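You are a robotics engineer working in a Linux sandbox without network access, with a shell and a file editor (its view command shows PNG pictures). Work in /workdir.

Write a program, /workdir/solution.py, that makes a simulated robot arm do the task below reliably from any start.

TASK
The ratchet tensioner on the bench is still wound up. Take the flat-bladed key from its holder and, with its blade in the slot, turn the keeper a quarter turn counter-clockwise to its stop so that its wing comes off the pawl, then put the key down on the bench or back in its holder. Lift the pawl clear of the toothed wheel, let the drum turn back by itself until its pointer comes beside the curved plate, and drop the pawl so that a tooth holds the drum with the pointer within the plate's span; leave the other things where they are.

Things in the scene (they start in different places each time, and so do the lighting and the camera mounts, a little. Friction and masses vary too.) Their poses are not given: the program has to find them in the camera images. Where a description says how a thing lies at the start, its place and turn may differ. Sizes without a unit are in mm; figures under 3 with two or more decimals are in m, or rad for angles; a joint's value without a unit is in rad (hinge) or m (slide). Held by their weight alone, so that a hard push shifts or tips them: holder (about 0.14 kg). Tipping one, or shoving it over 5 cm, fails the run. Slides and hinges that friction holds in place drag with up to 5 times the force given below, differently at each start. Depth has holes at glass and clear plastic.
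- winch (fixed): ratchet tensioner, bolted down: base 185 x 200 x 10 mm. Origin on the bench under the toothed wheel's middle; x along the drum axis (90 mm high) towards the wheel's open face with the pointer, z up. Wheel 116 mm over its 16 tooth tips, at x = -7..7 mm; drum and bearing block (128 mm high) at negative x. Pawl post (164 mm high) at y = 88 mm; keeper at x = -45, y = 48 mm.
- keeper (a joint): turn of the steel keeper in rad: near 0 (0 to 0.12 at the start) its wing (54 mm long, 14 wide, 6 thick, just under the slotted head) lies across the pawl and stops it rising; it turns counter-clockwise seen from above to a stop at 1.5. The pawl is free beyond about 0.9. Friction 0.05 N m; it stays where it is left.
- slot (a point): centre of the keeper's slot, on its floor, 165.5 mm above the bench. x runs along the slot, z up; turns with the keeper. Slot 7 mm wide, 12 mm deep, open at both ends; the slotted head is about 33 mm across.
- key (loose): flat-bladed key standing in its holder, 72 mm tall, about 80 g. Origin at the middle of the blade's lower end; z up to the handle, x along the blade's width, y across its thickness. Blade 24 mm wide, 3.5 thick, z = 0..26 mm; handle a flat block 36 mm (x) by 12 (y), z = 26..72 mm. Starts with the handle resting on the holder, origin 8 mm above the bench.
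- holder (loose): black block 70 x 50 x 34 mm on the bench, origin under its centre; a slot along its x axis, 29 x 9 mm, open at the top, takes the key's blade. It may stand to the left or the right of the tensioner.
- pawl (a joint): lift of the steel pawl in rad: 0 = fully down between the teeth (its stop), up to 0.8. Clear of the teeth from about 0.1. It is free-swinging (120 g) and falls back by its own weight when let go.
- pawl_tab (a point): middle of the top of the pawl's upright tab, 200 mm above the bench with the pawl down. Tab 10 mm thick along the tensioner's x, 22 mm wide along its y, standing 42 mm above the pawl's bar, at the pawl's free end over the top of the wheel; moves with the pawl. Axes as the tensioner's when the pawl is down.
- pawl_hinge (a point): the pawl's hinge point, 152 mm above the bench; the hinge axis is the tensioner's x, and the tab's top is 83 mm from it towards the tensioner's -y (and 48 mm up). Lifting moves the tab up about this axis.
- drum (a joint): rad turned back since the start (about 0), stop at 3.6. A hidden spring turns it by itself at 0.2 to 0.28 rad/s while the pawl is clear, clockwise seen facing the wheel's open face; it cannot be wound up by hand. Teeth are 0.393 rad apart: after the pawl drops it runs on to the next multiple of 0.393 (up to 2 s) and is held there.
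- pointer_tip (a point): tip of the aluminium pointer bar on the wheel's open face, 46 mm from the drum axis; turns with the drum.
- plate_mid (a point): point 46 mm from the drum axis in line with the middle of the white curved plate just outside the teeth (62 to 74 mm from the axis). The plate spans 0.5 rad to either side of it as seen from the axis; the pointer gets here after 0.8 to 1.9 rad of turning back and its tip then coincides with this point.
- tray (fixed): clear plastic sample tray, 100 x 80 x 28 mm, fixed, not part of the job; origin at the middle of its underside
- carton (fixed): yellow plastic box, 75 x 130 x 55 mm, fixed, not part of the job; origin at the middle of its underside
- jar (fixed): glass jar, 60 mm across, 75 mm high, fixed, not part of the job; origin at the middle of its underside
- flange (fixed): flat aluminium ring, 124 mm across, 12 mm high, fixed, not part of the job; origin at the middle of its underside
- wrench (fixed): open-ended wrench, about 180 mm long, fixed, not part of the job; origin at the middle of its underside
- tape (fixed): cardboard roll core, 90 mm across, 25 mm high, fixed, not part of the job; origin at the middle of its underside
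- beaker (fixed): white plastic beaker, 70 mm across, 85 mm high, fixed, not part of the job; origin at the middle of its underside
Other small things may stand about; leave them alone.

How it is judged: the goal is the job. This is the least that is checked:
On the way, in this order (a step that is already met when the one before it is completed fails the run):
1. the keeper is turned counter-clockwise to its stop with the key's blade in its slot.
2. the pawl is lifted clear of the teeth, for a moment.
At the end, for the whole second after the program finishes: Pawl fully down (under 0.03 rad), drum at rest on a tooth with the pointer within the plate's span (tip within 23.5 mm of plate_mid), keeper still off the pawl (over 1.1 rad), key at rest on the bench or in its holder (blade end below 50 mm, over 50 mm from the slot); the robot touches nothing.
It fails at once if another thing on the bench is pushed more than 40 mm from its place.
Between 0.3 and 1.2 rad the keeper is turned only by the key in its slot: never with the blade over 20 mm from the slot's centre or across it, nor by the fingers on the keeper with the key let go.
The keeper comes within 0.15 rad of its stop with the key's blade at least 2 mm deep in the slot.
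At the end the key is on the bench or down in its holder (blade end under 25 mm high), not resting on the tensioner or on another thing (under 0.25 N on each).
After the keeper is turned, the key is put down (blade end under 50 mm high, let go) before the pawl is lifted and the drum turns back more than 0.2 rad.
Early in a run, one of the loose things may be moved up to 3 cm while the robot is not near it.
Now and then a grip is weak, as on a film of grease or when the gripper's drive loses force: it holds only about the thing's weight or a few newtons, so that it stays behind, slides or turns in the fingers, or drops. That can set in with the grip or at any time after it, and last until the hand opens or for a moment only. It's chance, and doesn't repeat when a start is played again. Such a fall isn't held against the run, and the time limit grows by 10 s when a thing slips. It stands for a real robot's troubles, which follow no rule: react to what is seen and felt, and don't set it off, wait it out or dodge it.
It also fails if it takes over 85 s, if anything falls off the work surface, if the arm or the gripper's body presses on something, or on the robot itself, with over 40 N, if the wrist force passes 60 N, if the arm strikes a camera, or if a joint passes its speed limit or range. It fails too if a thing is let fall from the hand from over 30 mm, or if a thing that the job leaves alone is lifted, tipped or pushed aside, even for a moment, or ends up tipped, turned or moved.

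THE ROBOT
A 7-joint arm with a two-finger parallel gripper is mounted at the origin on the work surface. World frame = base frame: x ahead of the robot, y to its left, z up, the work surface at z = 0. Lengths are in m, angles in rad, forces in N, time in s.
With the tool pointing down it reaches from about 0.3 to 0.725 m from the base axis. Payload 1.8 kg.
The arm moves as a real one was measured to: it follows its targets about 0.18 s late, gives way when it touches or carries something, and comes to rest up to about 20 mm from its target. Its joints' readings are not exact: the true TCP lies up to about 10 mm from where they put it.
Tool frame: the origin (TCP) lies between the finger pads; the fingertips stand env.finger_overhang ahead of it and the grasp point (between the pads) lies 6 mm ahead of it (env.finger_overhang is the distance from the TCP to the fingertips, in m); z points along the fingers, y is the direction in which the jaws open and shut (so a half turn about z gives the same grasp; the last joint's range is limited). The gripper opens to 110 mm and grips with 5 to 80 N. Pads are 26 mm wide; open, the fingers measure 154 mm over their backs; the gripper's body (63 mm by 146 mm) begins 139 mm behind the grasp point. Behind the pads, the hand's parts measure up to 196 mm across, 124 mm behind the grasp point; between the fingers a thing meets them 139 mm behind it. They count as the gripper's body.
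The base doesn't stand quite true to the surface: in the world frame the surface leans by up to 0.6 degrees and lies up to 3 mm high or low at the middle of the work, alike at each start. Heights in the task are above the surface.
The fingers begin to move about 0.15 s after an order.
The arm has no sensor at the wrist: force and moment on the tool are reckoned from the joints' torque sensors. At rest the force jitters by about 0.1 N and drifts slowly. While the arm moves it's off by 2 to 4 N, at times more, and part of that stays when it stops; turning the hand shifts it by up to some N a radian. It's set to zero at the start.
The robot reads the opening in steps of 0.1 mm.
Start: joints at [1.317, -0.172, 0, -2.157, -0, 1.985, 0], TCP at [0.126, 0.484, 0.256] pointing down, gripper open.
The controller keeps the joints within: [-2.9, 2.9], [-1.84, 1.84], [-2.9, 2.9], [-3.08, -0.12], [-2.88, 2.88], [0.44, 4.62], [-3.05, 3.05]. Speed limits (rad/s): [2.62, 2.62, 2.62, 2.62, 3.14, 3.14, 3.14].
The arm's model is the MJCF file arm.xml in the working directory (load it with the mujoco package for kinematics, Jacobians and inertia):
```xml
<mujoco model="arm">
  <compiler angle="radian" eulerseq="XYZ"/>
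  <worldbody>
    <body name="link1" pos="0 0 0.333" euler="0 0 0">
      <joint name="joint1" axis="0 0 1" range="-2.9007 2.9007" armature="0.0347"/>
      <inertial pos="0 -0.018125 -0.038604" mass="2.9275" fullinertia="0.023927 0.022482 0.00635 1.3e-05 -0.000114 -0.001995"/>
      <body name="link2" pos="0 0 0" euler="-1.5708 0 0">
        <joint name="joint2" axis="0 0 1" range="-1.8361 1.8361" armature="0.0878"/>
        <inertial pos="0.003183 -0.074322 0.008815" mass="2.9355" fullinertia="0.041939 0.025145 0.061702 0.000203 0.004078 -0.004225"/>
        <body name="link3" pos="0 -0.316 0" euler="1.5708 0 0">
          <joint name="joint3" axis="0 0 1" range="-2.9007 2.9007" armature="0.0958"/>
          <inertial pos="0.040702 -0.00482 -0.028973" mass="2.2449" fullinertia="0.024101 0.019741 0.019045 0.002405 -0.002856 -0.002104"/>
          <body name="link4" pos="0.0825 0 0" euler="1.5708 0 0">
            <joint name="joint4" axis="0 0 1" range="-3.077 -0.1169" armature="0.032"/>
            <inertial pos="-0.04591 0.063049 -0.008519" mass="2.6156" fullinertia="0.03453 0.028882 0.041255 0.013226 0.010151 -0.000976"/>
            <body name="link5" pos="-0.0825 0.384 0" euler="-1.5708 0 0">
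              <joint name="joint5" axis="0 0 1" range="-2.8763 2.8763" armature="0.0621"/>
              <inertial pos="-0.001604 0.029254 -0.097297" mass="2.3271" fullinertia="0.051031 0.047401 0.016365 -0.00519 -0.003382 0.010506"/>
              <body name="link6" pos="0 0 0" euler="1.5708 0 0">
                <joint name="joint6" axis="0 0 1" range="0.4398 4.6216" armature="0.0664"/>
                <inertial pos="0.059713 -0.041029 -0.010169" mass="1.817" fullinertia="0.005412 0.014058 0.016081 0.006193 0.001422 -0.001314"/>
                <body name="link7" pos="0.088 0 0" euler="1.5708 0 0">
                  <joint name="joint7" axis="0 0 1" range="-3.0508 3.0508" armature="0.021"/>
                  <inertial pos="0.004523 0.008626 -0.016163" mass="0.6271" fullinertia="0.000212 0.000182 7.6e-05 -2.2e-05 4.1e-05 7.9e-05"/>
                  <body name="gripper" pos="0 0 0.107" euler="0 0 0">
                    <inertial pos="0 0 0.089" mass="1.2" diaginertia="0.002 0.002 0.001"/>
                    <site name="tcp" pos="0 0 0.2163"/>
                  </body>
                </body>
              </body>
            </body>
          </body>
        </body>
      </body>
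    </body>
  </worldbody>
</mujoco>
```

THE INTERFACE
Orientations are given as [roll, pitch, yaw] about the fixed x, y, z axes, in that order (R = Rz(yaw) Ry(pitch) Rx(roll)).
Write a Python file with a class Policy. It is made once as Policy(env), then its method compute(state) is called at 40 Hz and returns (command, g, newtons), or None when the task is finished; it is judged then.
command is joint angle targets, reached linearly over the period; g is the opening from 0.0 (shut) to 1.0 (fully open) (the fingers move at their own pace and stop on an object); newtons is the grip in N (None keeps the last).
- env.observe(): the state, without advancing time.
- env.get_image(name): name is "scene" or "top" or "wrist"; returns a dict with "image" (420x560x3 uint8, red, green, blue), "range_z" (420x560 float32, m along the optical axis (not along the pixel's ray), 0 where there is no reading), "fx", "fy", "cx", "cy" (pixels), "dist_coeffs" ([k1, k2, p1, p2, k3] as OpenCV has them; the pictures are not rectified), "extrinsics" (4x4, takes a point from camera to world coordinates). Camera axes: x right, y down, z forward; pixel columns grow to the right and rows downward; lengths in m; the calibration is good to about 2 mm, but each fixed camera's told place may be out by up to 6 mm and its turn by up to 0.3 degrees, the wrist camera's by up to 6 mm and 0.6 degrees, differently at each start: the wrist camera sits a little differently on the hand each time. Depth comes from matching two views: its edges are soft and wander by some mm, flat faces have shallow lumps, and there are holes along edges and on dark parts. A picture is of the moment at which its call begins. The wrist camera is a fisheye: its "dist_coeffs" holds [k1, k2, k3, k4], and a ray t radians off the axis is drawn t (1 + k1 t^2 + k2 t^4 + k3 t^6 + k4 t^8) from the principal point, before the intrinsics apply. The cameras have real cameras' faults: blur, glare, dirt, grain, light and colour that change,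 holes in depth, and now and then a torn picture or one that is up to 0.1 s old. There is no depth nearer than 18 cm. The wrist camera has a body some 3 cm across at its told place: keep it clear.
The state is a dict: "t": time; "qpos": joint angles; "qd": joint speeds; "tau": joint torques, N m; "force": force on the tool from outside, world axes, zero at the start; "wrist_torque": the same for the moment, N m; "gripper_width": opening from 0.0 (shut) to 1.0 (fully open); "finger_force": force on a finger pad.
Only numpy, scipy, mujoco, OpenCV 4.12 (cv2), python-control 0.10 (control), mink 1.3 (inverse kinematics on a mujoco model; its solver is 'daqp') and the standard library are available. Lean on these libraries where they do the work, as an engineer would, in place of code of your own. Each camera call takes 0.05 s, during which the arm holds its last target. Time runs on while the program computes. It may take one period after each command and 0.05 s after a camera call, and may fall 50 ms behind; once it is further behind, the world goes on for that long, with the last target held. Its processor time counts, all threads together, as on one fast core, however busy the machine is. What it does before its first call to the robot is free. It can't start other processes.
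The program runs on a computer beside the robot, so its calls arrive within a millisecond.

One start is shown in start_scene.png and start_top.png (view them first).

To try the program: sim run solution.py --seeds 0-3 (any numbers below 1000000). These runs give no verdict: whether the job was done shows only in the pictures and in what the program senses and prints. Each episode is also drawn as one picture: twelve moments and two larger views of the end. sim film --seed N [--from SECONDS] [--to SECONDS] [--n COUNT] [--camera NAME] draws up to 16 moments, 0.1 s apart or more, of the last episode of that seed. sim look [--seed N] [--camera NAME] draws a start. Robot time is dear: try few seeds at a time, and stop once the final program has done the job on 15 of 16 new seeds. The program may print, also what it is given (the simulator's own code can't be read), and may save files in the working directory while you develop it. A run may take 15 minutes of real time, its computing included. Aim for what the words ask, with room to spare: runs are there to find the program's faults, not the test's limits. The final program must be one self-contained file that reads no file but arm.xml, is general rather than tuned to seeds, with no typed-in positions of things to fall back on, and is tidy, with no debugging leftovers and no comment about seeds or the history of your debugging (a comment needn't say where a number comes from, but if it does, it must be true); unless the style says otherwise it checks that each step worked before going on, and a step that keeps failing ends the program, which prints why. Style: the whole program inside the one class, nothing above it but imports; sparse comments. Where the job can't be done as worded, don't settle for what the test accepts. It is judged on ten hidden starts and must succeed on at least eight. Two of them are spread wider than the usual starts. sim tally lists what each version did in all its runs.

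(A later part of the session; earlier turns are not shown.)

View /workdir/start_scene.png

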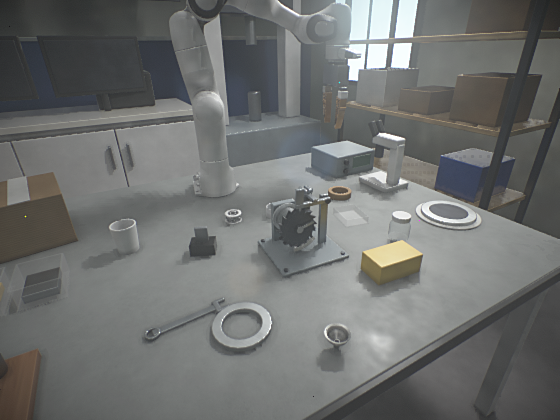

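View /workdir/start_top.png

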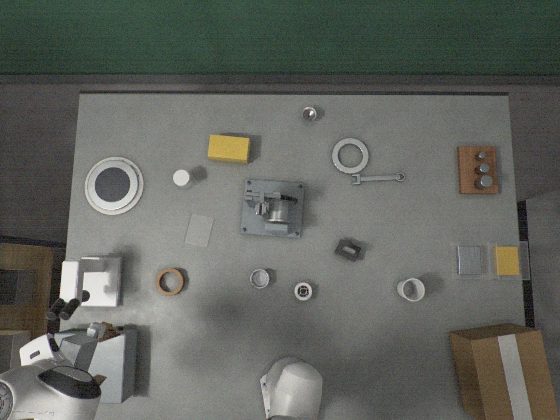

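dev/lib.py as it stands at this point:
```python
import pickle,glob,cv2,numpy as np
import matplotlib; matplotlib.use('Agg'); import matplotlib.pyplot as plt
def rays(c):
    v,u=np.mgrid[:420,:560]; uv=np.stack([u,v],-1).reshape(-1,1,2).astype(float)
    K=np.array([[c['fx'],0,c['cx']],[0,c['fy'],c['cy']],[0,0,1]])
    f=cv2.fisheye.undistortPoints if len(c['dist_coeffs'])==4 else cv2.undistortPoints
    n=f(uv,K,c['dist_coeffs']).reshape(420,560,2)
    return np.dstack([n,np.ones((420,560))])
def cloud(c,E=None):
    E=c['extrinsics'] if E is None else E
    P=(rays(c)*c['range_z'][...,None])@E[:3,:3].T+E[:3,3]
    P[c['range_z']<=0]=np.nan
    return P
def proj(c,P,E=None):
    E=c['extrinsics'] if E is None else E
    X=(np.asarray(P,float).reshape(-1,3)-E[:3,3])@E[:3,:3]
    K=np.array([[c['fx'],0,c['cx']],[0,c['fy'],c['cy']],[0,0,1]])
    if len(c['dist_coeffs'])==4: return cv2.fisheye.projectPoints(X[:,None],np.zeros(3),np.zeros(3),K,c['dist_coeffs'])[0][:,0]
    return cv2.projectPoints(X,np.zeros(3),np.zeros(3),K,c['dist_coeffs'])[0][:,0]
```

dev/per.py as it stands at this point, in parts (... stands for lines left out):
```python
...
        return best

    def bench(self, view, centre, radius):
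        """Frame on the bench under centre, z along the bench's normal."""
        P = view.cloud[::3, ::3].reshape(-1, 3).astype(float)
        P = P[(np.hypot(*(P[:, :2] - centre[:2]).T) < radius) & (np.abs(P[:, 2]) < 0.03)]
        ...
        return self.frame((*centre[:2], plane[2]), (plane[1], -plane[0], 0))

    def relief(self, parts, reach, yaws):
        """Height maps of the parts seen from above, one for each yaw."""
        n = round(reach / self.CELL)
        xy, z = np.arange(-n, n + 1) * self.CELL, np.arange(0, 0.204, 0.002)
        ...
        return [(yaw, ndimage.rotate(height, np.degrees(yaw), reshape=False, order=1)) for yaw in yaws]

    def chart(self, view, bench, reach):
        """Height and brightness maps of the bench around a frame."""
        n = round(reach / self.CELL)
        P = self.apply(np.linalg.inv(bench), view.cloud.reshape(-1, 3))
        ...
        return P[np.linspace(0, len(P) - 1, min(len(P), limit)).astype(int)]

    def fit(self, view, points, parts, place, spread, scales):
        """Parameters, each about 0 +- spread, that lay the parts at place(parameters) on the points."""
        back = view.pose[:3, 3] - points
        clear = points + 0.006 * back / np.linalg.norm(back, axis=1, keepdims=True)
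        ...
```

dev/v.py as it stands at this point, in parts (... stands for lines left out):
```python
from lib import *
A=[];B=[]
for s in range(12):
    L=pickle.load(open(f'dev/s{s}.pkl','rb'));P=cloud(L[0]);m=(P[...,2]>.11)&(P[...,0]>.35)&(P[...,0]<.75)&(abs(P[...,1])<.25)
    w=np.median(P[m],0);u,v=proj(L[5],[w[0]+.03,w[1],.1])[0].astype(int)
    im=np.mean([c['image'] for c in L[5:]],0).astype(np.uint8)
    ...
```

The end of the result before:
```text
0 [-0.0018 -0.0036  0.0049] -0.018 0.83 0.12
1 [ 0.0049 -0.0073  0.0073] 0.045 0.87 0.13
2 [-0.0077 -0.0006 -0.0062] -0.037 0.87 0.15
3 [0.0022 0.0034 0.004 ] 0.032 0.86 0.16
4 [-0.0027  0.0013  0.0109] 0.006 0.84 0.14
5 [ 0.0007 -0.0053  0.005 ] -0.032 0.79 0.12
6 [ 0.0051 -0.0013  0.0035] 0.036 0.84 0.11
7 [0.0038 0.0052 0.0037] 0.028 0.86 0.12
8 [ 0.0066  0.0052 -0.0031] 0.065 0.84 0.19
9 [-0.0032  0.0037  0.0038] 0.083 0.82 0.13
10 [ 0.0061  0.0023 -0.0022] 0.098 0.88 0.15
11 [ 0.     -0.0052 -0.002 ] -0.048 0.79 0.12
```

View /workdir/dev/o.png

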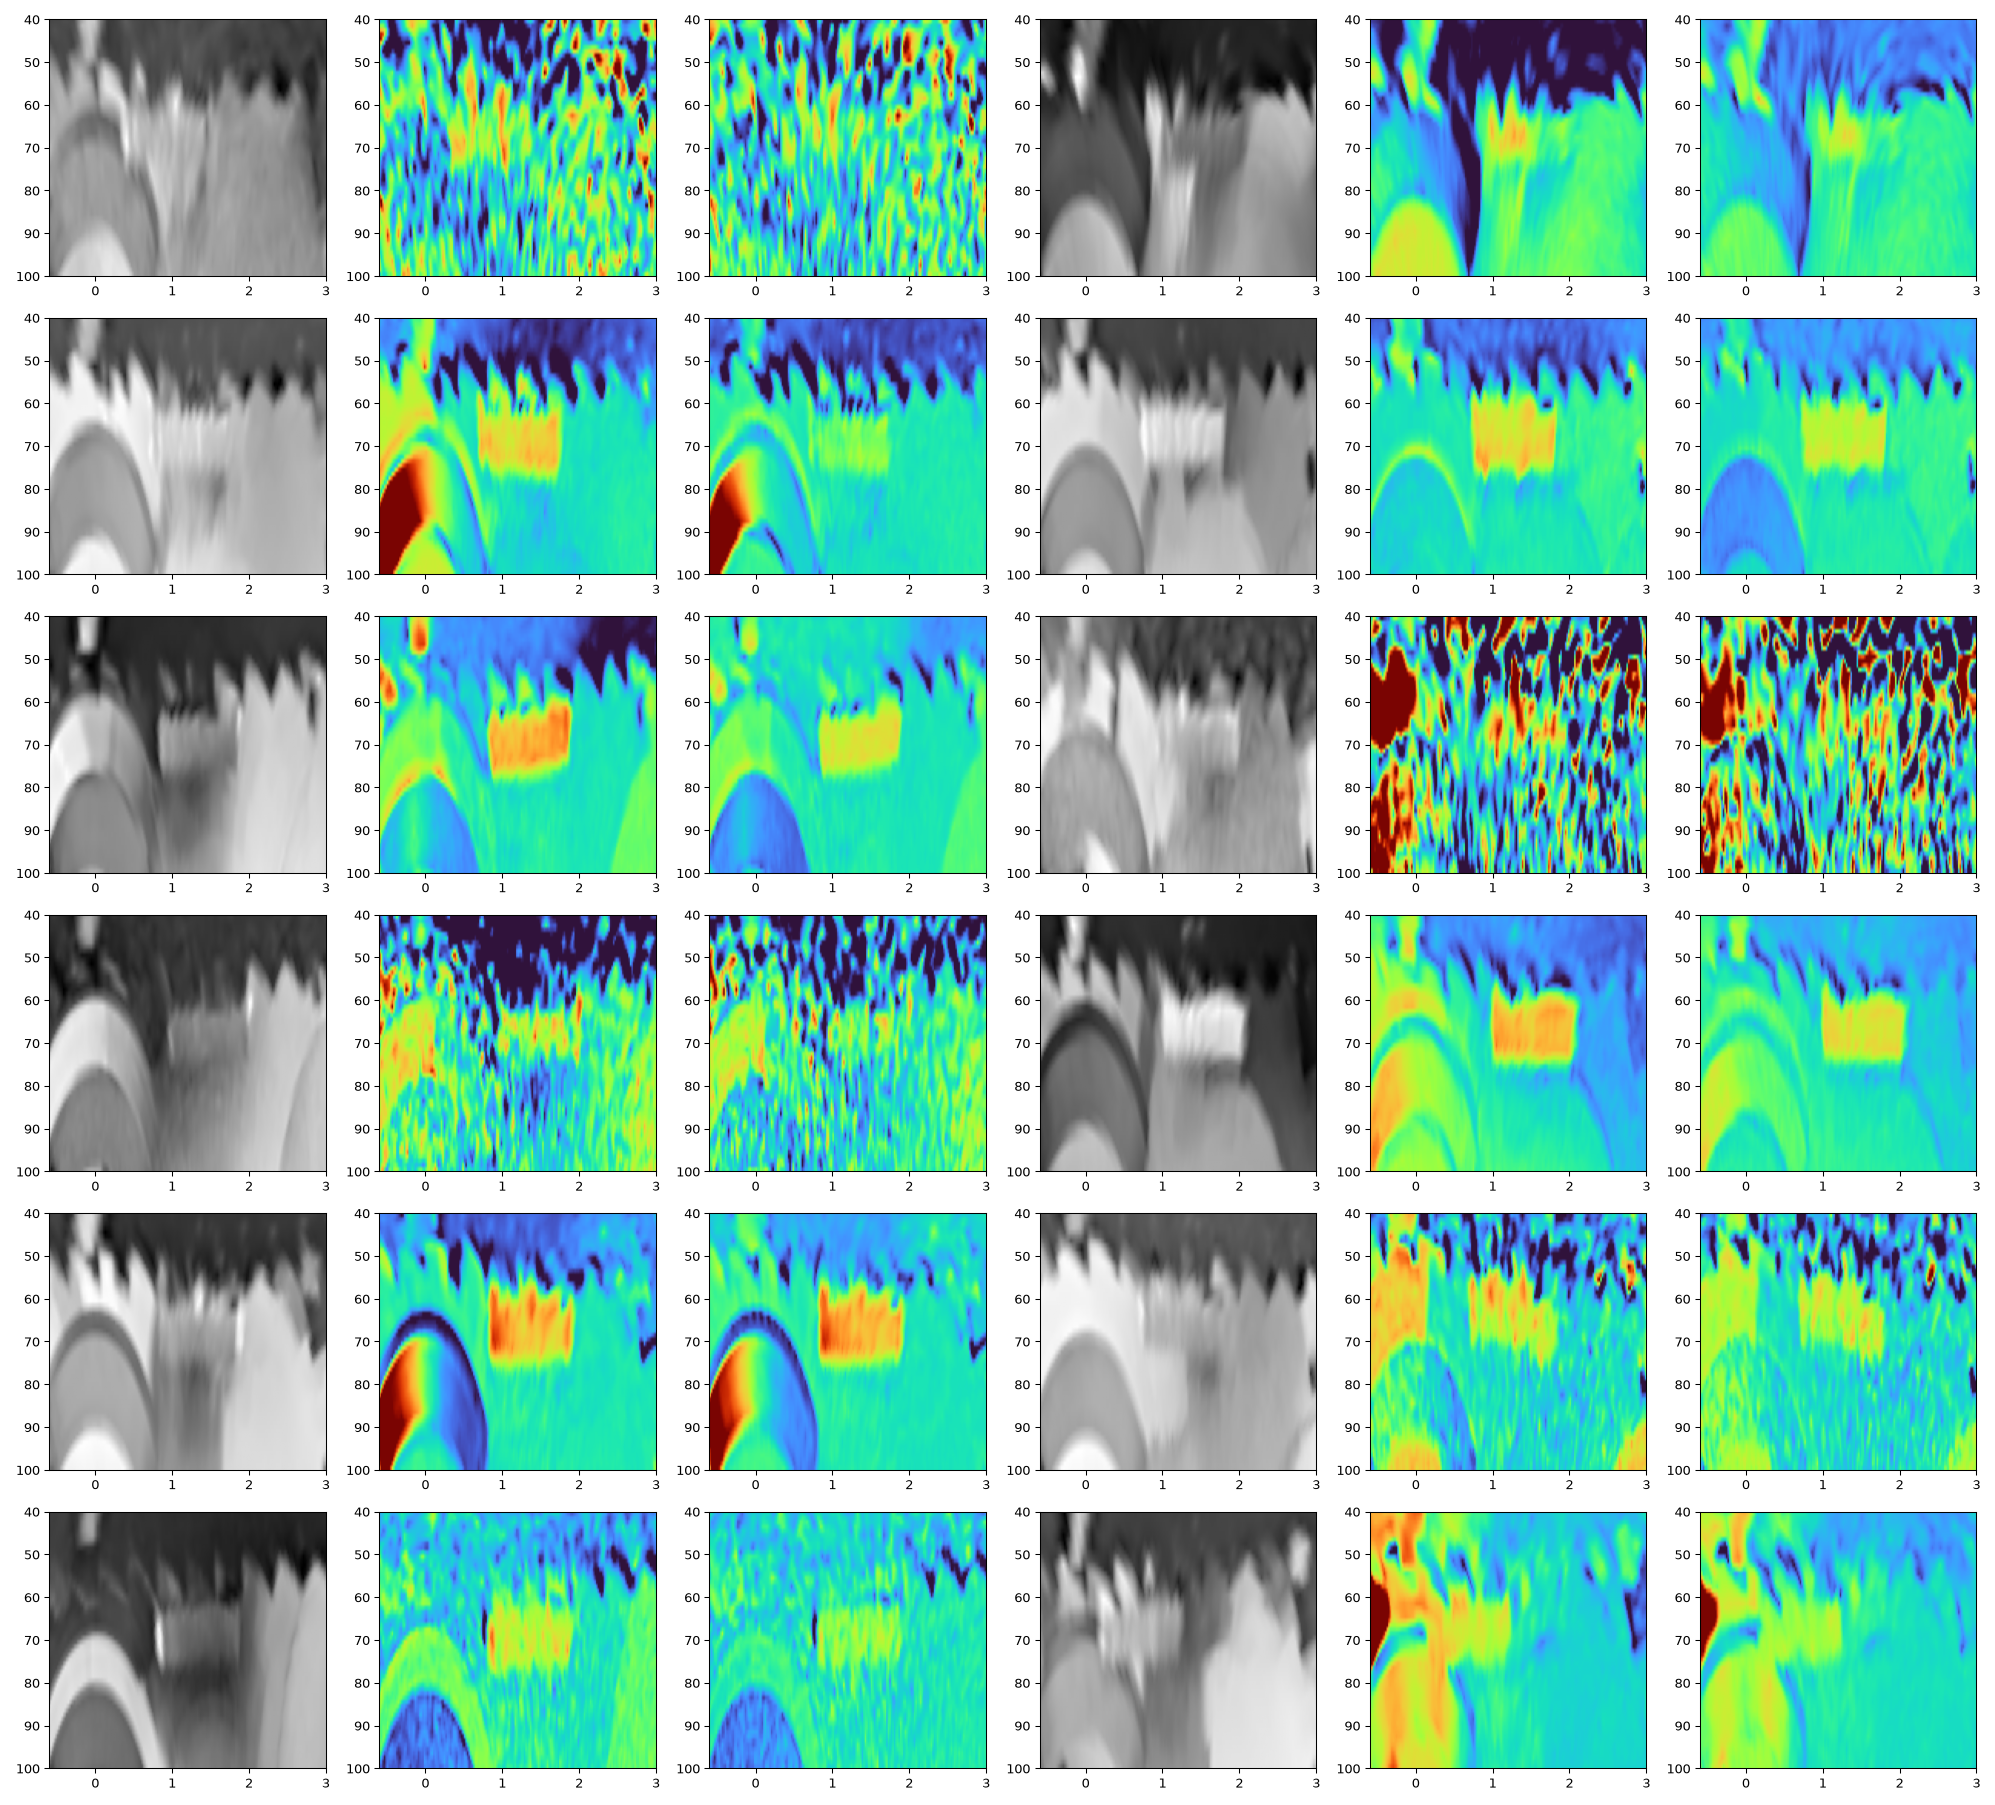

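```bash
cd /workdir; cat > solution.py <<'E'
from collections import deque
from types import SimpleNamespace

import cv2
import mink
import mujoco
import numpy as np
from scipy import ndimage
from scipy.optimize import least_squares
from scipy.spatial.transform import Rotation


class Policy:
    """Turns the keeper with the key, puts the key back and lets the drum run back to the plate."""

    class Failed(Exception):
        """A step keeps failing."""

    class Slipped(Exception):
        """The key is no longer held as it should be."""

    # Parts: (x0, x1, y0, y1, z0, z1) in mm, the axis a round part lies along, the joint that moves it.
    WINCH = [
        ((-110, 75, -78, 122, 0, 10), None, None),
        ((-7, 7, -54, 54, 36, 144), 0, None),
        ((7, 18, -10, 10, 80, 100), 0, None),
        ((-66, -7, -30, 30, 60, 120), 0, None),
        ((-72, -66, -42, 42, 48, 132), 0, None),
        ((-100, -80, -34, 34, 10, 128), None, None),
        ((-22, -10, 77, 99, 10, 164), None, None),
        ((-55, -35, 34.5, 61.5, 10, 158), None, None),
        ((-10, 9, 81, 95, 145, 159), 0, None),
        ((-5, 5, -6, 98, 146, 158), None, 'pawl'),
        ((-5, 5, -6, 16, 158, 200), None, 'pawl'),
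        ((-45, 9, 41, 55, 159.5, 165.5), None, 'keeper'),
        ((-61, -29, 32, 64, 159.5, 165.5), 2, 'keeper'),
        ((-60.5, -29.5, 51.5, 57.5, 165.5, 177.5), None, 'keeper'),
        ((-60.5, -29.5, 38.5, 44.5, 165.5, 177.5), None, 'keeper'),
        ((-56.5, -33.5, 57.5, 63, 165.5, 177.5), None, 'keeper'),
        ((-56.5, -33.5, 33, 38.5, 165.5, 177.5), None, 'keeper'),
    ]
    KEY = [((-18, 18, -6, 6, 26, 72), None, 'key'), ((-12, 12, -1.75, 1.75, 0, 26), None, 'key')]
    HOLDER = [((-35, 35, -25, 25, 0, 34), None, None)]
    GROUND = [((-300, 300, -300, 300, -50, 0), None, None)]
    SLOT = np.array([-0.045, 0.048, 0.1655])
    HINGE = np.array([0.0, 0.088, 0.152])
    TAB = np.array([0.0, 0.005, 0.2])
    KEY_SEAT = 0.008
    KEEPER_STOP = 1.5
    TOOTH = np.pi / 8

    DT = 0.025
    CELL = 0.004
    STROKE = 0.11
    CRUISE = 0.29
    REACH = 0.69
    DOWN = np.diag([1.0, -1.0, -1.0, 1.0])

    # The arm's own impedance (joints, then flange), friction and uncompensated load, from its response.
    JOINT_K = np.diag([40.0, 30, 50, 25, 35, 25, 10])
    JOINT_D = np.diag([4.0, 6, 5, 5, 3, 2, 1])
    FLANGE_K = np.diag([400.0, 400, 400, 15, 15, 15])
    FLANGE_D = np.diag([37.0, 37, 37, 2, 2, 2])
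    FRICTION = np.array([0.68, 1.05, 0.62, 0.8, 0.82, 0.65, 0.48])
    LOAD = 3.0

    def __init__(self, env):
        self.env = env
        self.tip = env.finger_overhang
        self.model = mujoco.MjModel.from_xml_path('arm.xml')
        self.data = mujoco.MjData(self.model)
        self.ik = mink.Configuration(self.model)
        self.tool_task = mink.FrameTask('tcp', 'site', position_cost=1.0, orientation_cost=0.5)
        self.elbow_task = mink.PostureTask(self.model, cost=[0, 0, 0.02, 0, 0, 0, 0])
        self.elbow_task.set_target(np.zeros(7))
        self.limits = [mink.ConfigurationLimit(self.model, min_distance_from_limits=0.08)]
        self.winch_reliefs = self.reliefs(self.WINCH, self.joints(np.eye(4)), 0.168, np.arange(0, 6.28, 0.15))
        self.holder_reliefs = self.reliefs(self.HOLDER + self.KEY,
                                           {None: np.eye(4), 'key': self.frame((0, 0, self.KEY_SEAT))},
                                           0.06, np.arange(0, 3.14, 0.175))
        self.rays = {}
        self.mount = np.eye(4)
        self.bias = np.zeros(7)
        self.soft = False
        self.opening, self.newtons = self.STROKE, 40.0
        self.held = None
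        self.keeper, self.pawl = 0.06, 0.0
        self.steps = self.job()

    def compute(self, state):
        self.state = state
        try:
            next(self.steps)
        except StopIteration:
            return None
        except self.Failed as why:
            print(f'Stopped at {state["t"]:.1f} s: {why}')
            return None
        return self.servo(), self.opening / self.STROKE, self.newtons

    def say(self, text):
        print(f'{self.state["t"]:5.1f} s  {text}')

    # ---- the job

    def job(self):
        self.anchor()
        self.survey()
        yield from self.take_key()
        yield from self.turn_keeper()
        yield from self.return_key()
        yield from self.run_drum_back()

    def survey(self):
        self.calibrate_wrist()
        top = self.shoot('top', 2)
        bench = self.bench(top, np.array([0.5, 0.0]), 0.4)
        height, light = self.chart(top, bench, 0.56)
        self.winch = self.find_winch(bench, height)
        dark = cv2.blur(np.nan_to_num(1 - light / np.nanmedian(light)), (11, 11))
        score, yaw = self.match(height, self.holder_reliefs)
        self.holder, _ = self.peak(bench, score * np.clip(dark + 0.1, 0, 1), yaw)
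        self.read_dial()

    def take_key(self):
        self.opening = 0.05
        yield from self.travel(self.hand_over(self.holder, (0, 0, 0.15)))
        key = self.see_holder(True)
        grasp = self.hand_over(key, (0, 0, 0.036 + self.tip))
        yield from self.move(self.raised(grasp, 0.05), grasp, speed=0.1)
        yield from self.settle()
        yield from self.grip(50)
        self.held = np.linalg.inv(grasp) @ self.aligned(key, grasp)
        self.say(f'width {self.width():.4f}')
        self.shoot('wrist', 2)
        yield from self.move(self.raised(grasp, 0.045), speed=0.08)

    def turn_keeper(self):
        yield from self.travel(self.key_at(self.slot(), (-0.03, 0, 0.06)))
        self.see_winch(True)
        yield from self.move(self.key_at(self.slot(), (-0.025, 0, 0.022)))
        yield from self.settle()
        self.see_winch()
        slot = self.slot()
        yield from self.move(self.key_at(slot, (0, 0, 0.018)))
        yield from self.settle()
        self.see_winch()
        depth = yield from self.lower_key(slot, -0.004)
        self.say(f'touched at {depth:.4f}')
        if depth > 0.006:
            raise self.Failed('missed the slot')
        yield from self.move(self.key_at(slot, (0, 0, depth + 0.002)), speed=0.02)
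        self.soft = True
        turn = self.KEEPER_STOP - self.keeper
        turned = lambda angle: self.key_at(slot @ self.frame(turn=(0, 0, angle)), (0, 0, depth + 0.002))
        yield from self.move(turned(turn))
        yield from self.creep(turned(turn + 0.4), 1.3, lambda: abs(self.lag()[5]) > 0.04)
        angle = self.heading(np.linalg.inv(slot) @ self.tcp() @ self.held)
        self.say(f'stop at {angle - turn:.3f}')
        yield from self.move(turned(angle - 0.13))
        yield from self.move(self.raised(self.goal(), 0.025), speed=0.06)
        self.soft = False
        self.keeper = self.KEEPER_STOP
        yield from self.move(self.key_at(self.slot(), (-0.025, 0, 0.045)))
        yield from self.settle()
        self.see_winch()

    def return_key(self):
        seat = self.facing(self.holder)
        yield from self.travel(self.key_at(seat, (-0.03, 0, 0.07)))
        self.see_holder(False)
        seat = self.facing(self.holder)
        yield from self.move(self.key_at(seat, (0, 0, 0.042)))
        yield from self.settle()
        depth = yield from self.lower_key(seat, self.KEY_SEAT - 0.005)
        self.say(f'seated at {depth:.4f}')
        yield from self.release(0.05)
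        yield from self.move(self.raised(self.goal(), 0.07))
        yield from self.settle()
        self.see_holder(True)

    def run_drum_back(self):
        across = self.frame(self.TAB, (0, 0, np.pi / 2))
        self.opening = 0.045
        yield from self.travel(self.hand_over(self.winch @ across, (0, 0, 0.045)))
        self.see_winch()
        yield from self.move(self.hand_over(self.winch @ across, (0, 0, self.tip - 0.026)), speed=0.08)
        yield from self.settle()
        self.soft = True
        yield from self.grip(30)
        self.say(f'width {self.width():.4f}')
        self.anchor()
        grasp = np.linalg.inv(self.winch) @ self.goal()
        lifted = lambda angle: self.joints(self.winch, pawl=angle)['pawl'] @ grasp
        yield from self.move(lifted(0.22), speed=0.04)
        yield from self.wait(0.2)
        while self.state['t'] < 70:
            turned = self.drum_angle()
            self.say(f'drum {turned:.2f}')
            if turned > (self.teeth - 0.5) * self.TOOTH - 0.12:
                break
            yield from self.wait(0.15)
        yield from self.move(lifted(0.09), speed=0.05)
        yield from self.release(0.045)
        self.soft = False
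        yield from self.move(self.hand_over(self.winch @ across, (0, 0, 0.05)))
        yield from self.wait(1.0)
        self.see_winch()
        self.say(f'drum {self.drum_angle(3):.2f} wanted {self.teeth * self.TOOTH:.2f}')

    # ---- poses

    @staticmethod
    def frame(pos=(0, 0, 0), turn=(0, 0, 0), about=(0, 0, 0)):
        T = np.eye(4)
        T[:3, :3] = cv2.Rodrigues(np.array(turn, float))[0]
        T[:3, 3] = np.add(pos, about) - T[:3, :3] @ about
        return T

    @staticmethod
    def apply(T, points):
        return points @ T[:3, :3].T + T[:3, 3]

    @staticmethod
    def heading(T):
        return np.arctan2(T[1, 0], T[0, 0])

    @staticmethod
    def wrap(angle):
        return (angle + np.pi) % (2 * np.pi) - np.pi

    def raised(self, T, height):
        return self.frame((0, 0, height)) @ T

    def joints(self, winch, keeper=0.0, pawl=0.0):
        return {None: winch, 'keeper': winch @ self.frame(turn=(0, 0, keeper), about=self.SLOT),
                'pawl': winch @ self.frame(turn=(-pawl, 0, 0), about=self.HINGE)}

    def slot(self):
        return self.winch @ self.frame(self.SLOT, (0, 0, self.keeper))

    def facing(self, T):
        """T or its half turn about z, whichever the wrist reaches more easily."""
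        def effort(option):
            twist = self.coordinates(option @ self.DOWN)[5]
            return abs(twist - self.ref[5]) + 10 * max(abs(twist - np.arctan2(T[1, 3], T[0, 3])) - 2.3, 0)
        return min((T, T @ self.frame(turn=(0, 0, np.pi))), key=effort)

    def aligned(self, T, hand):
        return T if T[:3, 0] @ hand[:3, 0] > 0 else T @ self.frame(turn=(0, 0, np.pi))

    def hand_over(self, T, offset):
        return self.facing(T) @ self.frame(offset) @ self.DOWN

    def key_at(self, T, offset):
        return T @ self.frame(offset) @ np.linalg.inv(self.held)

    def coordinates(self, T):
        """Position, then roll, pitch and yaw from pointing down, the yaw within the last joint's range."""
        roll, pitch, yaw = Rotation.from_matrix((T @ self.DOWN)[:3, :3]).as_euler('xyz')
        bearing = np.arctan2(T[1, 3], T[0, 3])
        return np.r_[T[:3, 3], roll, pitch, bearing + self.wrap(yaw - bearing)]

    def goal(self):
        return self.frame(self.ref[:3], Rotation.from_euler('xyz', self.ref[3:]).as_rotvec()) @ self.DOWN

    def tcp(self, q=None):
        self.data.qpos[:] = self.state['qpos'] if q is None else q
        mujoco.mj_kinematics(self.model, self.data)
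        T = np.eye(4)
        T[:3, :3], T[:3, 3] = self.data.site_xmat[0].reshape(3, 3), self.data.site_xpos[0]
        return T

    # ---- motion

    def anchor(self):
        """Make the place where the arm is its reference."""
        self.q_ref = np.array(self.state['qpos'])
        self.past = deque([self.q_ref] * 5, maxlen=5)
        self.ref = self.coordinates(self.tcp())

    def aim(self, ref):
        self.ref = ref
        self.ik.update(self.q_ref)
        self.tool_task.set_target(mink.SE3.from_matrix(self.goal()))
        for _ in range(2):
            step = mink.solve_ik(self.ik, [self.tool_task, self.elbow_task], 1.0, 'daqp', 1e-4, limits=self.limits)
            self.ik.integrate_inplace(step, 1.0)
        self.q_ref = self.q_ref + np.clip(self.ik.q - self.q_ref, -2.0 * self.DT, 2.0 * self.DT)

    def servo(self):
        """Joint targets that make the arm follow the reference in spite of its damping and friction."""
        self.past.append(self.q_ref)
        q = self.past
        speed, accel = (q[4] - q[3]) / self.DT, (q[4] - 2 * q[3] + q[2]) / self.DT ** 2
        error = (q[0] + q[1]) / 2 - self.state['qpos']
        speed_error = (q[1] - q[0]) / self.DT - self.state['qd']
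        self.data.qpos[:] = self.q_ref
        mujoco.mj_forward(self.model, self.data)
        J, inertial = np.zeros((6, 7)), np.zeros(7)
        mujoco.mj_jacBody(self.model, self.data, J[:3], J[3:], self.model.body('gripper').id)
        mujoco.mj_mulM(self.model, self.data, inertial, accel)
        K, D = self.JOINT_K + J.T @ self.FLANGE_K @ J, self.JOINT_D + J.T @ self.FLANGE_D @ J
        urge = 0.12 * speed
        if not self.soft:
            self.bias = np.clip(self.bias + 2.5 * self.DT * np.diag(K) * np.clip(error, -0.005, 0.005),
                                -3 * self.FRICTION, 3 * self.FRICTION)
            urge = urge + error
        torque = (D @ (speed + 0.8 * speed_error) + 0.9 * inertial + self.FRICTION * np.tanh(urge / 0.001)
                  + self.LOAD * J[2] + self.bias)
        target = self.q_ref + np.clip(error, -0.05, 0.05) + np.linalg.solve(K, torque)
        return np.clip(target, *(self.model.jnt_range + [0.02, -0.02]).T)

    def lag(self):
        """How far the tool is behind the place where it is due now."""
        due, now = self.tcp((self.past[1] + self.past[2]) / 2), self.tcp()
        return np.r_[due[:3, 3] - now[:3, 3], cv2.Rodrigues(due[:3, :3] @ now[:3, :3].T)[0].ravel()]

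    def width(self):
        return self.state['gripper_width'] * self.STROKE

    def wait(self, seconds):
        for _ in range(round(seconds / self.DT)):
            yield

    def settle(self, limit=1.0):
        yield from self.wait(0.2)
        for _ in range(round(limit / self.DT)):
            if np.linalg.norm(self.lag()[:3]) < 0.0004 and np.abs(self.state['qd']).max() < 0.008:
                return
            yield

    def move(self, *poses, speed=0.3):
        """Minimum-jerk legs through the poses, each begun as the last one ends."""
        start = self.ref
        legs = np.diff([start] + [self.coordinates(T) for T in poses], axis=0)
        lengths, turns = np.linalg.norm(legs[:, :3], axis=1), np.linalg.norm(legs[:, 3:], axis=1)
        spans = np.max([lengths / speed, 2.0 * np.sqrt(lengths), turns, np.sqrt(turns)], axis=0).clip(0.3)
        begins = np.r_[0, np.cumsum(spans[:-1] - 0.35 * np.minimum(spans[:-1], spans[1:]))]
        for t in np.arange(0, begins[-1] + spans[-1], self.DT) + self.DT:
            u = np.clip((t - begins) / spans, 0, 1)
            self.aim(start + (u ** 3 * (10 - 15 * u + 6 * u ** 2)) @ legs)
            yield

    def creep(self, T, seconds, blocked):
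        """Steady motion towards T; tells whether it was blocked."""
        start, leg = self.ref, self.coordinates(T) - self.ref
        for t in np.arange(0, seconds + 0.15, self.DT):
            if blocked():
                return True
            self.aim(start + leg * min(t / seconds, 1))
            yield
        return False

    def travel(self, T):
        """Up to the cruising height, across and down to T."""
        route = []
        for end in (self.goal(), T):
            over = self.raised(end, max(self.CRUISE - end[2, 3], 0))
            over[:2, 3] *= min(1, self.REACH / np.hypot(*over[:2, 3]))
            route.append(over)
        yield from self.move(*route, T)
        yield from self.settle()

    def lower_key(self, seat, lowest):
        """Lower the blade along the seat's z until it meets something; gives its height there."""
        height = lambda: (np.linalg.inv(seat) @ self.tcp() @ self.held)[2, 3]
        rest, bias = self.state['force'][2], self.bias
        blocked = lambda: self.state['force'][2] - rest > 6 or self.lag()[2] < -0.003
        yield from self.creep(self.key_at(seat, (0, 0, lowest)), (height() - lowest) / 0.02, blocked)
        self.bias = bias
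        self.anchor()
        return height()

    def grip(self, newtons):
        self.opening, self.newtons = 0.0, newtons
        yield from self.wait(0.3)
        for _ in range(30):
            before = self.width()
            yield from self.wait(0.075)
            if before - self.width() < 0.0002:
                return

    def release(self, opening):
        self.opening, self.held = opening, None
        for _ in range(60):
            if self.width() > opening - 0.01:
                return
            yield

    # ---- cameras

    def shoot(self, name, count=1):
        pics = [self.env.get_image(name) for _ in range(count)]
        pic = pics[-1]
        K = np.array([[pic['fx'], 0, pic['cx']], [0, pic['fy'], pic['cy']], [0, 0, 1]])
        lens = np.asarray(pic['dist_coeffs'], float)
        if name not in self.rays:
            v, u = np.indices(pic['range_z'].shape, dtype=float)
            undistort = cv2.fisheye.undistortPoints if name == 'wrist' else cv2.undistortPoints
            xy = undistort(np.dstack([u, v]).reshape(-1, 1, 2), K, lens).reshape(*u.shape, 2)
            self.rays[name] = np.dstack([xy, np.ones_like(u)]).astype(np.float32)
        ranges = np.array([p['range_z'] for p in pics])
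        hits = (ranges > 0).sum(0)
        depth = np.where(2 * hits > count, ranges.sum(0) / np.maximum(hits, 1), np.nan).astype(np.float32)
        pose = pic['extrinsics'] @ self.mount if name == 'wrist' else pic['extrinsics']
        image = np.mean([p['image'] for p in pics], 0, dtype=np.float32)
        return SimpleNamespace(name=name, K=K, lens=lens, pose=pose, image=image, depth=depth,
                               cloud=self.apply(pose.astype(np.float32), self.rays[name] * depth[..., None]))

    def project(self, view, points):
        local = self.apply(np.linalg.inv(view.pose), points).reshape(-1, 1, 3)
        draw = cv2.fisheye.projectPoints if view.name == 'wrist' else cv2.projectPoints
        return draw(local, np.zeros(3), np.zeros(3), view.K, view.lens)[0].reshape(*points.shape[:-1], 2)

    @staticmethod
    def sample(image, uv):
        flat = uv.astype(np.float32).reshape(len(uv), -1, 2)
        return cv2.remap(image, flat, None, cv2.INTER_LINEAR).reshape(uv.shape[:-1] + image.shape[2:])

    @staticmethod
    def warmth(image):
        return np.log((image[..., 0] + 8) / (image[..., 2] + 8))

    def calibrate_wrist(self):
        """Find how the wrist camera sits on the hand from the outline of the open fingers."""
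        view, hand = self.shoot('wrist', 3), self.tcp()
        gap, tip = self.width() / 2, self.tip
        lines = []
        for side in (-1, 1):
            for a, b, pieces in (((-0.013, gap, tip - 0.003), (-0.013, gap, tip - 0.077), 7),
                                 ((-0.011, gap, tip), (0.011, gap, tip), 3),
                                 ((0.013, gap + 0.003, tip - 0.005), (0.013, gap + 0.0215, tip - 0.05), 4)):
                knots = np.linspace(a, b, pieces + 1) * [1, side, 1]
                lines.extend(zip(knots, knots[1:]))
        lines = np.array(lines)
        ends = self.project(view, self.apply(hand, lines))
        along = ends[:, 1] - ends[:, 0]
        normal = along[:, ::-1] * [1, -1] / np.linalg.norm(along, axis=1, keepdims=True)
        core = lines.mean(1) * [0, 1, 1] + [0, 0, -0.005]
        core[:, 1] = np.sign(core[:, 1]) * (gap + 0.003)
        normal *= np.sign(((self.project(view, self.apply(hand, core)) - ends.mean(1)) * normal).sum(1))[:, None]
        shifts = np.stack(np.meshgrid(*[np.linspace(-0.009, 0.009, 13)] * 3), -1).reshape(-1, 3)
        uv = self.project(view, self.apply(hand, lines.mean(1) + shifts[:, None]))
        warm = cv2.GaussianBlur(self.warmth(view.image), (0, 0), 1)
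        contrast = self.sample(warm, uv + 1.5 * normal) - self.sample(warm, uv - 1.5 * normal)
        shift = shifts[np.minimum(contrast, 0.5).sum(1).argmax()]
        place = lambda x: hand @ self.frame(shift + 0.004 * x[:3], 0.003 * x[3:], (0, 0, tip))
        image, x = cv2.GaussianBlur(view.image, (0, 0), 0.6), np.zeros(6)
        for reach in (3, 2, 1.5):
            ends = self.project(view, self.apply(place(x), lines))
            steps = np.arange(-reach - 0.5, reach + 0.6, 0.25)
            spots = np.linspace(ends[:, 0], ends[:, 1], 7, axis=1)
            profile = self.sample(image, spots[:, :, None] + normal[:, None, None] * steps[:, None]).mean(1)
            slope = ndimage.gaussian_filter1d(np.linalg.norm(profile[:, 4:] - profile[:, :-4], axis=-1), 1.0)
            edge = ends.mean(1) + normal * steps[slope.argmax(1) + 2, None]

            def errors(x):
                middle = self.project(view, self.apply(place(x), lines)).mean(1)
                return np.r_[((middle - edge) * normal).sum(1) / (0.2 * reach), 0.5 * x]
            x = least_squares(errors, x, loss='cauchy', max_nfev=8).x
        self.mount = np.linalg.inv(view.pose) @ hand @ np.linalg.inv(place(x)) @ view.pose
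        self.say(f'mount {np.round(1e3 * (shift + 0.004 * x[:3]), 1)} {np.round(3 * x[3:], 1)}')

    # ---- finding things by their height maps

    def distance(self, parts, frames, points):
        """Signed distance from points to the parts."""
        local = {j: self.apply(np.linalg.inv(frames[j]), points).T.copy() for j in {part[2] for part in parts}}
        best = np.inf
        for box, axis, joint in parts:
            lo, hi = np.reshape(box, (3, 2)).T[..., None] / 1000
            d, half = np.abs(local[joint] - (lo + hi) / 2), (hi - lo) / 2
            if axis is None:
                d -= half
            else:
                d = np.array([d[axis] - half[axis], np.hypot(d[axis - 1], d[axis - 2]) - half[axis - 1]])
            best = np.minimum(best, np.sqrt((np.maximum(d, 0) ** 2).sum(0)) + np.minimum(d.max(0), 0))
        return best

    def reliefs(self, parts, frames, reach, yaws):
        """Height maps of the parts seen from above, one for each yaw."""
        n = round(reach / self.CELL)
        xy, z = np.arange(-n, n + 1) * self.CELL, np.arange(0, 0.204, 0.002)
        grid = np.stack(np.meshgrid(xy, xy, z, indexing='ij'), -1)
        solid = self.distance(parts, frames, grid.reshape(-1, 3)).reshape(grid.shape[:3]) < 1e-4
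        height = (solid * z).max(-1).astype(np.float32)
        return {yaw: ndimage.rotate(height, np.degrees(yaw), reshape=False, order=1) for yaw in yaws}

    def bench(self, view, centre, radius):
        """Frame on the bench under centre, z along the bench's normal."""
        P = view.cloud[::3, ::3].reshape(-1, 3).astype(float)
        P = P[(np.hypot(*(P[:, :2] - centre[:2]).T) < radius) & (np.abs(P[:, 2]) < 0.03)]
        if len(P) < 50:
            raise self.Failed(f'the {view.name} camera does not see the bench')
        A = np.c_[P[:, :2] - centre[:2], np.ones(len(P))]
        plane = np.array([0, 0, np.median(P[:, 2])])
        for band in (0.012, 0.008, 0.005, 0.004, 0.003):
            near = np.abs(P[:, 2] - A @ plane) < band
            plane = np.linalg.lstsq(A[near], P[near, 2], rcond=None)[0]
        return self.frame((*centre[:2], plane[2]), (plane[1], -plane[0], 0))

    def chart(self, view, bench, reach, ceiling=0.215):
        """Height and brightness maps of the bench around a frame."""
        n = round(reach / self.CELL)
        P = self.apply(np.linalg.inv(bench).astype(np.float32), view.cloud.reshape(-1, 3))
        ok = (np.abs(P[:, 0]) < reach) & (np.abs(P[:, 1]) < reach) & (P[:, 2] > -0.025) & (P[:, 2] < ceiling)
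        P, grey = P[ok], view.image.reshape(-1, 3)[ok].mean(1)
        order = np.argsort(P[:, 2])
        i, j = (np.round(P[order, :2] / self.CELL).astype(int) + n).T
        height, light = np.full((2, 2 * n + 1, 2 * n + 1), np.nan, np.float32)
        height[i, j], light[i, j] = P[order, 2], grey[order]
        return height, light

    def match(self, height, reliefs):
        """For each cell of a height map: how well the best relief agrees with it (at most 1), and its yaw."""
        seen, height = np.isfinite(height).astype(np.float32), np.nan_to_num(height)
        slide = lambda image, kernel: cv2.filter2D(image, -1, kernel, borderType=cv2.BORDER_CONSTANT)
        scores = []
        for relief in reliefs.values():
            area = ndimage.maximum_filter(relief > 0.002, 7).astype(np.float32)
            scores.append((2 * slide(height, relief) - slide(height ** 2, area))
                          / (slide(seen, relief ** 2) + 0.1 * (relief ** 2).sum()))
        return np.max(scores, 0).clip(0), np.array(list(reliefs))[np.argmax(scores, 0)]

    def peak(self, bench, score, yaw):
        cell = np.unravel_index(score.argmax(), score.shape)
        xy = (np.array(cell) - len(score) // 2) * self.CELL
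        return bench @ self.frame((*xy, 0), (0, 0, yaw[cell])), score[cell]

    def find_winch(self, bench, height):
        score, yaw = self.match(height[30:-30, 30:-30], self.winch_reliefs)
        winch, quality = self.peak(bench, score, yaw)
        if quality < 0.5:
            raise self.Failed('the tensioner is not to be seen')
        return winch

    # ---- fitting shapes to depth

    def surface(self, view, origin, lo, hi, limit):
        """Depth points in a box about origin, without those smeared across an edge."""
        corners = np.stack(np.meshgrid(*zip(lo, hi)), -1).reshape(-1, 3)
        uv = self.project(view, self.apply(origin, corners))
        (u0, v0), (u1, v1) = np.maximum(uv.min(0) - 8, 0).astype(int), np.maximum(uv.max(0) + 8, 1).astype(int)
        smooth = np.abs(cv2.Laplacian(view.depth, -1)) < 0.03 * view.depth
        P = view.cloud[v0:v1, u0:u1][smooth[v0:v1, u0:u1]].astype(float)
        local = self.apply(np.linalg.inv(origin), P)
        P = P[((local > lo) & (local < hi)).all(1)]
        return P[np.linspace(0, len(P) - 1, min(len(P), limit)).astype(int)]

    def fit(self, view, points, parts, place, spread, scales):
        """Parameters, each about 0 +- spread, that lay the parts at place(parameters) on the points."""
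        back = view.pose[:3, 3] - points
        clear = points + 0.006 * back / np.linalg.norm(back, axis=1, keepdims=True)
        x, spread = np.zeros(len(spread)), np.array(spread)
        for scale in scales:
            thin = 1 if scale == scales[-1] else 3
            both, n = np.r_[points[::thin], clear[::thin]], len(points[::thin])

            def errors(x):
                d = self.distance(parts, place(x * spread), both) / scale
                return np.r_[d[:n], np.minimum(d[n:], 0), 0.5 * x]
            loss = 'soft_l1' if scale > 0.005 else 'cauchy'
            x = least_squares(errors, x, loss=loss, max_nfev=7, xtol=1e-2, ftol=1e-3).x
        return x * spread

    def fit_winch(self, view, guess, scales):
        def place(p):
            return self.joints(guess @ self.frame(p[:3], p[3:6], (0, 0, 0.1)), self.keeper + p[6], self.pawl + p[7])
        upper = self.surface(view, guess, (-0.12, -0.075, 0.03), (0.035, 0.12, 0.225), 2500)
        if self.held is not None:
            upper = upper[self.distance(self.KEY, {'key': self.tcp() @ self.held}, upper) > 0.008]
        upper = upper[self.apply(np.linalg.inv(self.tcp()), upper)[:, 2] > self.tip + 0.004]
        points = np.r_[upper, self.surface(view, guess, (-0.135, -0.1, -0.02), (0.1, 0.145, 0.03), 900)]
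        p = self.fit(view, points, self.WINCH + self.GROUND, place, [0.01] * 5 + [0.1, 0.1, 0.02], scales)
        quality = (np.abs(self.distance(self.WINCH, place(p), upper)) < 2 * scales[-1]).sum() / max(len(upper), 300)
        return place(p)[None], self.keeper + p[6], self.pawl + p[7], quality

    def see_winch(self, rough=False):
        scales = (0.006, 0.002, 0.001) if rough else (0.003, 0.001)
        self.winch, self.keeper, pawl, quality = self.fit_winch(self.shoot('wrist', 2), self.winch, scales)
        self.say(f'slot {np.round(self.slot()[:3, 3] * 1e3, 1)} yaw {self.heading(self.winch):.3f} '
                 f'keeper {self.keeper:.3f} pawl {pawl:.3f} q {quality:.2f}')

    def see_holder(self, with_key):
        view = self.shoot('wrist', 2)
        guess = self.holder
        if with_key:
            bench = self.bench(view, guess[:3, 3], 0.2)
            guess, _ = self.peak(bench, *self.match(self.chart(view, bench, 0.1, 0.09)[0], self.holder_reliefs))

        def place(p):
            holder = guess @ self.frame(p[:3], p[3:6])
            return {None: holder, 'key': holder @ self.frame((p[6], p[7], self.KEY_SEAT), (0, 0, p[8]))}
        points = self.surface(view, guess, (-0.05, -0.04, -0.01), (0.05, 0.04, 0.09 if with_key else 0.045), 2500)
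        parts = self.HOLDER + self.GROUND + (self.KEY if with_key else [])
        p = self.fit(view, points, parts, place, [0.005] * 3 + [0.003, 0.003, 0.1, 0.001, 0.001, 0.03], (0.004, 0.001))
        self.holder = place(p)[None]
        quality = np.mean(np.abs(self.distance(parts, place(p), points)) < 0.002)
        self.say(f'holder {np.round(self.holder[:3, 3] * 1e3, 1)} {self.heading(self.holder):.3f} {np.round(p, 4)} q {quality:.2f}')
        return place(p)['key']

    # ---- the wheel's face, in the scene camera

    def polar(self, view, x, radii, angles, centre=(0, 0)):
        """Pixels of a polar grid on the wheel's face; angles run clockwise from the tensioner's y."""
        y, z = np.outer(radii, np.cos(angles)), -np.outer(radii, np.sin(angles))
        return self.project(view, self.apply(self.dial, np.dstack([x + 0 * y, y + centre[0], z + centre[1]])))

    def read_dial(self):
        """Find the pointer and the plate, and from them the tooth at which to stop."""
        view = self.shoot('scene', 12)
        guess = self.bench(view, self.winch[:3, 3], 0.3) @ self.frame(turn=(0, 0, self.heading(self.winch)))
        winch, _, _, quality = self.fit_winch(view, guess, (0.006, 0.004, 0.002))
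        self.dial = winch @ self.frame((0, 0, 0.09))
        grey, circle = view.image.mean(-1), np.arange(0, 2 * np.pi, 0.2)

        def hub_contrast(centre):
            rings = self.sample(grey, self.polar(view, 0.015, [0.003, 0.006, 0.008, 0.015, 0.017], circle, centre))
            return rings[:3].mean() - rings[3:].mean()
        hub = max(((y, z) for y in np.arange(-5, 6) / 1e3 for z in np.arange(-5, 6) / 1e3), key=hub_contrast)
        self.dial = self.dial @ self.frame((0, *hub))
        self.angles = np.arange(-np.pi, np.pi, 0.02)
        self.pointer_pixels = self.polar(view, 0.011, np.arange(0.02, 0.041, 0.002), self.angles)
        self.pointer_start = self.pointer(view.image)
        turns = np.arange(0.0, 2.7, 0.02)
        radii = np.r_[0.064:0.0725:0.002, 0.079:0.0875:0.002]
        warm = self.warmth(self.sample(view.image, self.polar(view, 0.003, radii, self.pointer_start + turns))
                           .reshape(2, 5, -1, 3).mean(1))
        ring, outside = np.clip(warm - np.median(warm[1, turns > 1]), -0.03, 0.1)
        mean = lambda values, mid, a, b: values[(turns > mid + a) & (turns < mid + b)].mean()

        def plate_contrast(mid):
            around = mean(ring, mid, -0.75, -0.55) + mean(ring, mid, 0.55, 0.75) + 2 * mean(outside, mid, -0.5, 0.5)
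            return mean(ring, mid, -0.5, 0.5) - around / 6
        self.plate = max(np.arange(0.76, 1.95, 0.02), key=plate_contrast)
        self.teeth = round(self.plate / self.TOOTH)
        self.say(f'hub {hub} pointer {self.pointer_start:.2f} plate {self.plate:.2f} c {plate_contrast(self.plate):.3f} q {quality:.2f}')

    def pointer(self, image):
        light = np.median(self.sample(image.astype(np.float32).mean(-1), self.pointer_pixels), axis=0)
        ridge = ndimage.gaussian_filter1d(light, 5, mode='wrap') - ndimage.gaussian_filter1d(light, 15, mode='wrap')
        return self.angles[ridge.argmax()]

    def drum_angle(self, count=1):
        readings = [self.pointer(self.env.get_image('scene')['image']) for _ in range(count)]
        return np.median(self.wrap(np.array(readings) - self.pointer_start - 1.5) + 1.5)
E
cat > dev/mk.py <<'E'
"""Wrap solution.py with a recorder (and optional fault injection) as dev/run.py."""
import sys
src=open('/workdir/solution.py').read()
extra=open(sys.argv[1]).read() if len(sys.argv)>1 else ''
open('/workdir/dev/run.py','w').write(src+extra+'''
import pickle, time
Base=Policy
class Rec:
    def __init__(s,env): s.env=env; s.pics=[]; s.finger_overhang=env.finger_overhang
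    def observe(s): return s.env.observe()
    def get_image(s,n):
        c=s.env.get_image(n); p=s.p
        s.pics.append(dict(c,name=n,st=p.state,held=p.held,mount=p.mount,winch=getattr(p,'winch',None),holder=getattr(p,'holder',None),keeper=p.keeper)); return c
class Policy(Base):
    def __init__(s,env):
        r=Rec(env); r.p=s; super().__init__(r); s.log=[]
    def compute(s,st):
        try: out=super().compute(st)
        except Exception:
            import traceback; print(traceback.format_exc()); out=None
        if out is None or st['t']>94:
            n='/workdir/dev/r_%d.pkl'%int(s.env.pics[0]['extrinsics'][0,3]*0+time.time()*10%1e7); pickle.dump((s.log,s.env.pics),open(n,'wb')); print(n); return None
        s.log.append(dict(st,cmd=out[0],g=out[1],ref=s.q_ref,lag=s.lag(),soft=s.soft,bias=s.bias,pos=s.tcp()[:3,3]))
        return out
''')
E
cat > dev/t6.py <<'E'
from lib import *
import sys,time;sys.path.insert(0,'/workdir')
from solution import Policy
class Env:
    finger_overhang=.025
    def __init__(s,L): s.L=list(L);s.i={}
    def get_image(s,n):
        c=[c for c in s.L if c['name']==n];k=s.i.get(n,0);s.i[n]=k+1;return c[k%len(c)]
if __name__=='__main__':
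  for s in range(12):
    L=pickle.load(open(f'dev/s{s}.pkl','rb'));p=Policy(Env(L));p.state=L[0]['st'];t=time.process_time();p.anchor();p.survey();print(s,np.round(p.holder[:2,3],3),round(time.process_time()-t,2))
E
OMP_NUM_THREADS=1 OPENBLAS_NUM_THREADS=1 python dev/t6.py
```

```text
  0.0 s  mount [-3.1  2.1 -4.1] [ 2.7  2.8 -6.1]
  0.0 s  hub (np.float64(0.0), np.float64(-0.001)) pointer -0.28 plate 1.08 c 0.042 q 0.88
0 [ 0.44  -0.192] 0.9
  0.0 s  mount [-2.4 -3.2 -3.2] [ 0.5 -4.8 -4.5]
  0.0 s  hub (np.float64(0.005), np.float64(0.005)) pointer -0.20 plate 1.50 c 0.024 q 0.91
1 [ 0.568 -0.368] 0.9
  0.0 s  mount [-4.1  2.4 -1.2] [-3.8 -1.3 11.3]
  0.0 s  hub (np.float64(-0.005), np.float64(0.005)) pointer -0.38 plate 1.74 c 0.050 q 0.75
2 [ 0.568 -0.188] 0.9
  0.0 s  mount [ 0.4  0.8 -4.9] [ 1.  -4.6  2.3]
  0.0 s  hub (np.float64(0.001), np.float64(0.001)) pointer -0.22 plate 1.50 c 0.062 q 0.90
3 [ 0.408 -0.276] 1.17
  0.0 s  mount [1.7 1.  1.8] [ 4.2 -7.2 -6.1]
  0.0 s  hub (np.float64(0.004), np.float64(0.002)) pointer -0.16 plate 1.56 c 0.082 q 0.89
4 [ 0.416 -0.176] 0.93
  0.0 s  mount [ 4.8  2.3 -0. ] [-2.8 -0.3  0.3]
  0.0 s  hub (np.float64(0.0), np.float64(-0.001)) pointer -0.30 plate 1.70 c 0.054 q 0.88
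5 [0.336 0.364] 0.85
  0.0 s  mount [-0.   3.  -7.7] [ 4.6 -3.6 -1.3]
  0.0 s  hub (np.float64(0.002), np.float64(0.003)) pointer -0.14 plate 1.68 c 0.047 q 0.89
6 [0.64  0.268] 0.86
  0.0 s  mount [-0.3 -0.5 -3.5] [-0.6 -2.3 -0.1]
  0.0 s  hub (np.float64(0.005), np.float64(0.005)) pointer -0.20 plate 1.78 c 0.074 q 0.93
7 [ 0.496 -0.184] 0.85
  0.0 s  mount [-1.2 -0.5 -3.9] [  0.1 -10.1   9. ]
  0.0 s  hub (np.float64(0.003), np.float64(0.001)) pointer -0.22 plate 1.60 c 0.076 q 0.88
8 [0.5   0.208] 0.89
  0.0 s  mount [ 0.7  3.2 -5.9] [ 0.8  5.5 -1.3]
  0.0 s  hub (np.float64(-0.001), np.float64(0.002)) pointer -0.18 plate 1.44 c 0.053 q 0.88
9 [0.584 0.256] 0.89
  0.0 s  mount [-2.8 -3.1  0.4] [ 1.8 -2.3 -5.9]
  0.0 s  hub (np.float64(0.005), np.float64(0.003)) pointer -0.14 plate 1.54 c 0.043 q 0.90
10 [ 0.448 -0.296] 0.84
  0.0 s  mount [-3.9  3.4 -0.2] [-4.8 -4.   0.4]
  0.0 s  hub (np.float64(0.003), np.float64(0.0)) pointer -0.26 plate 0.96 c 0.037 q 0.84
11 [0.32  0.392] 0.85
```

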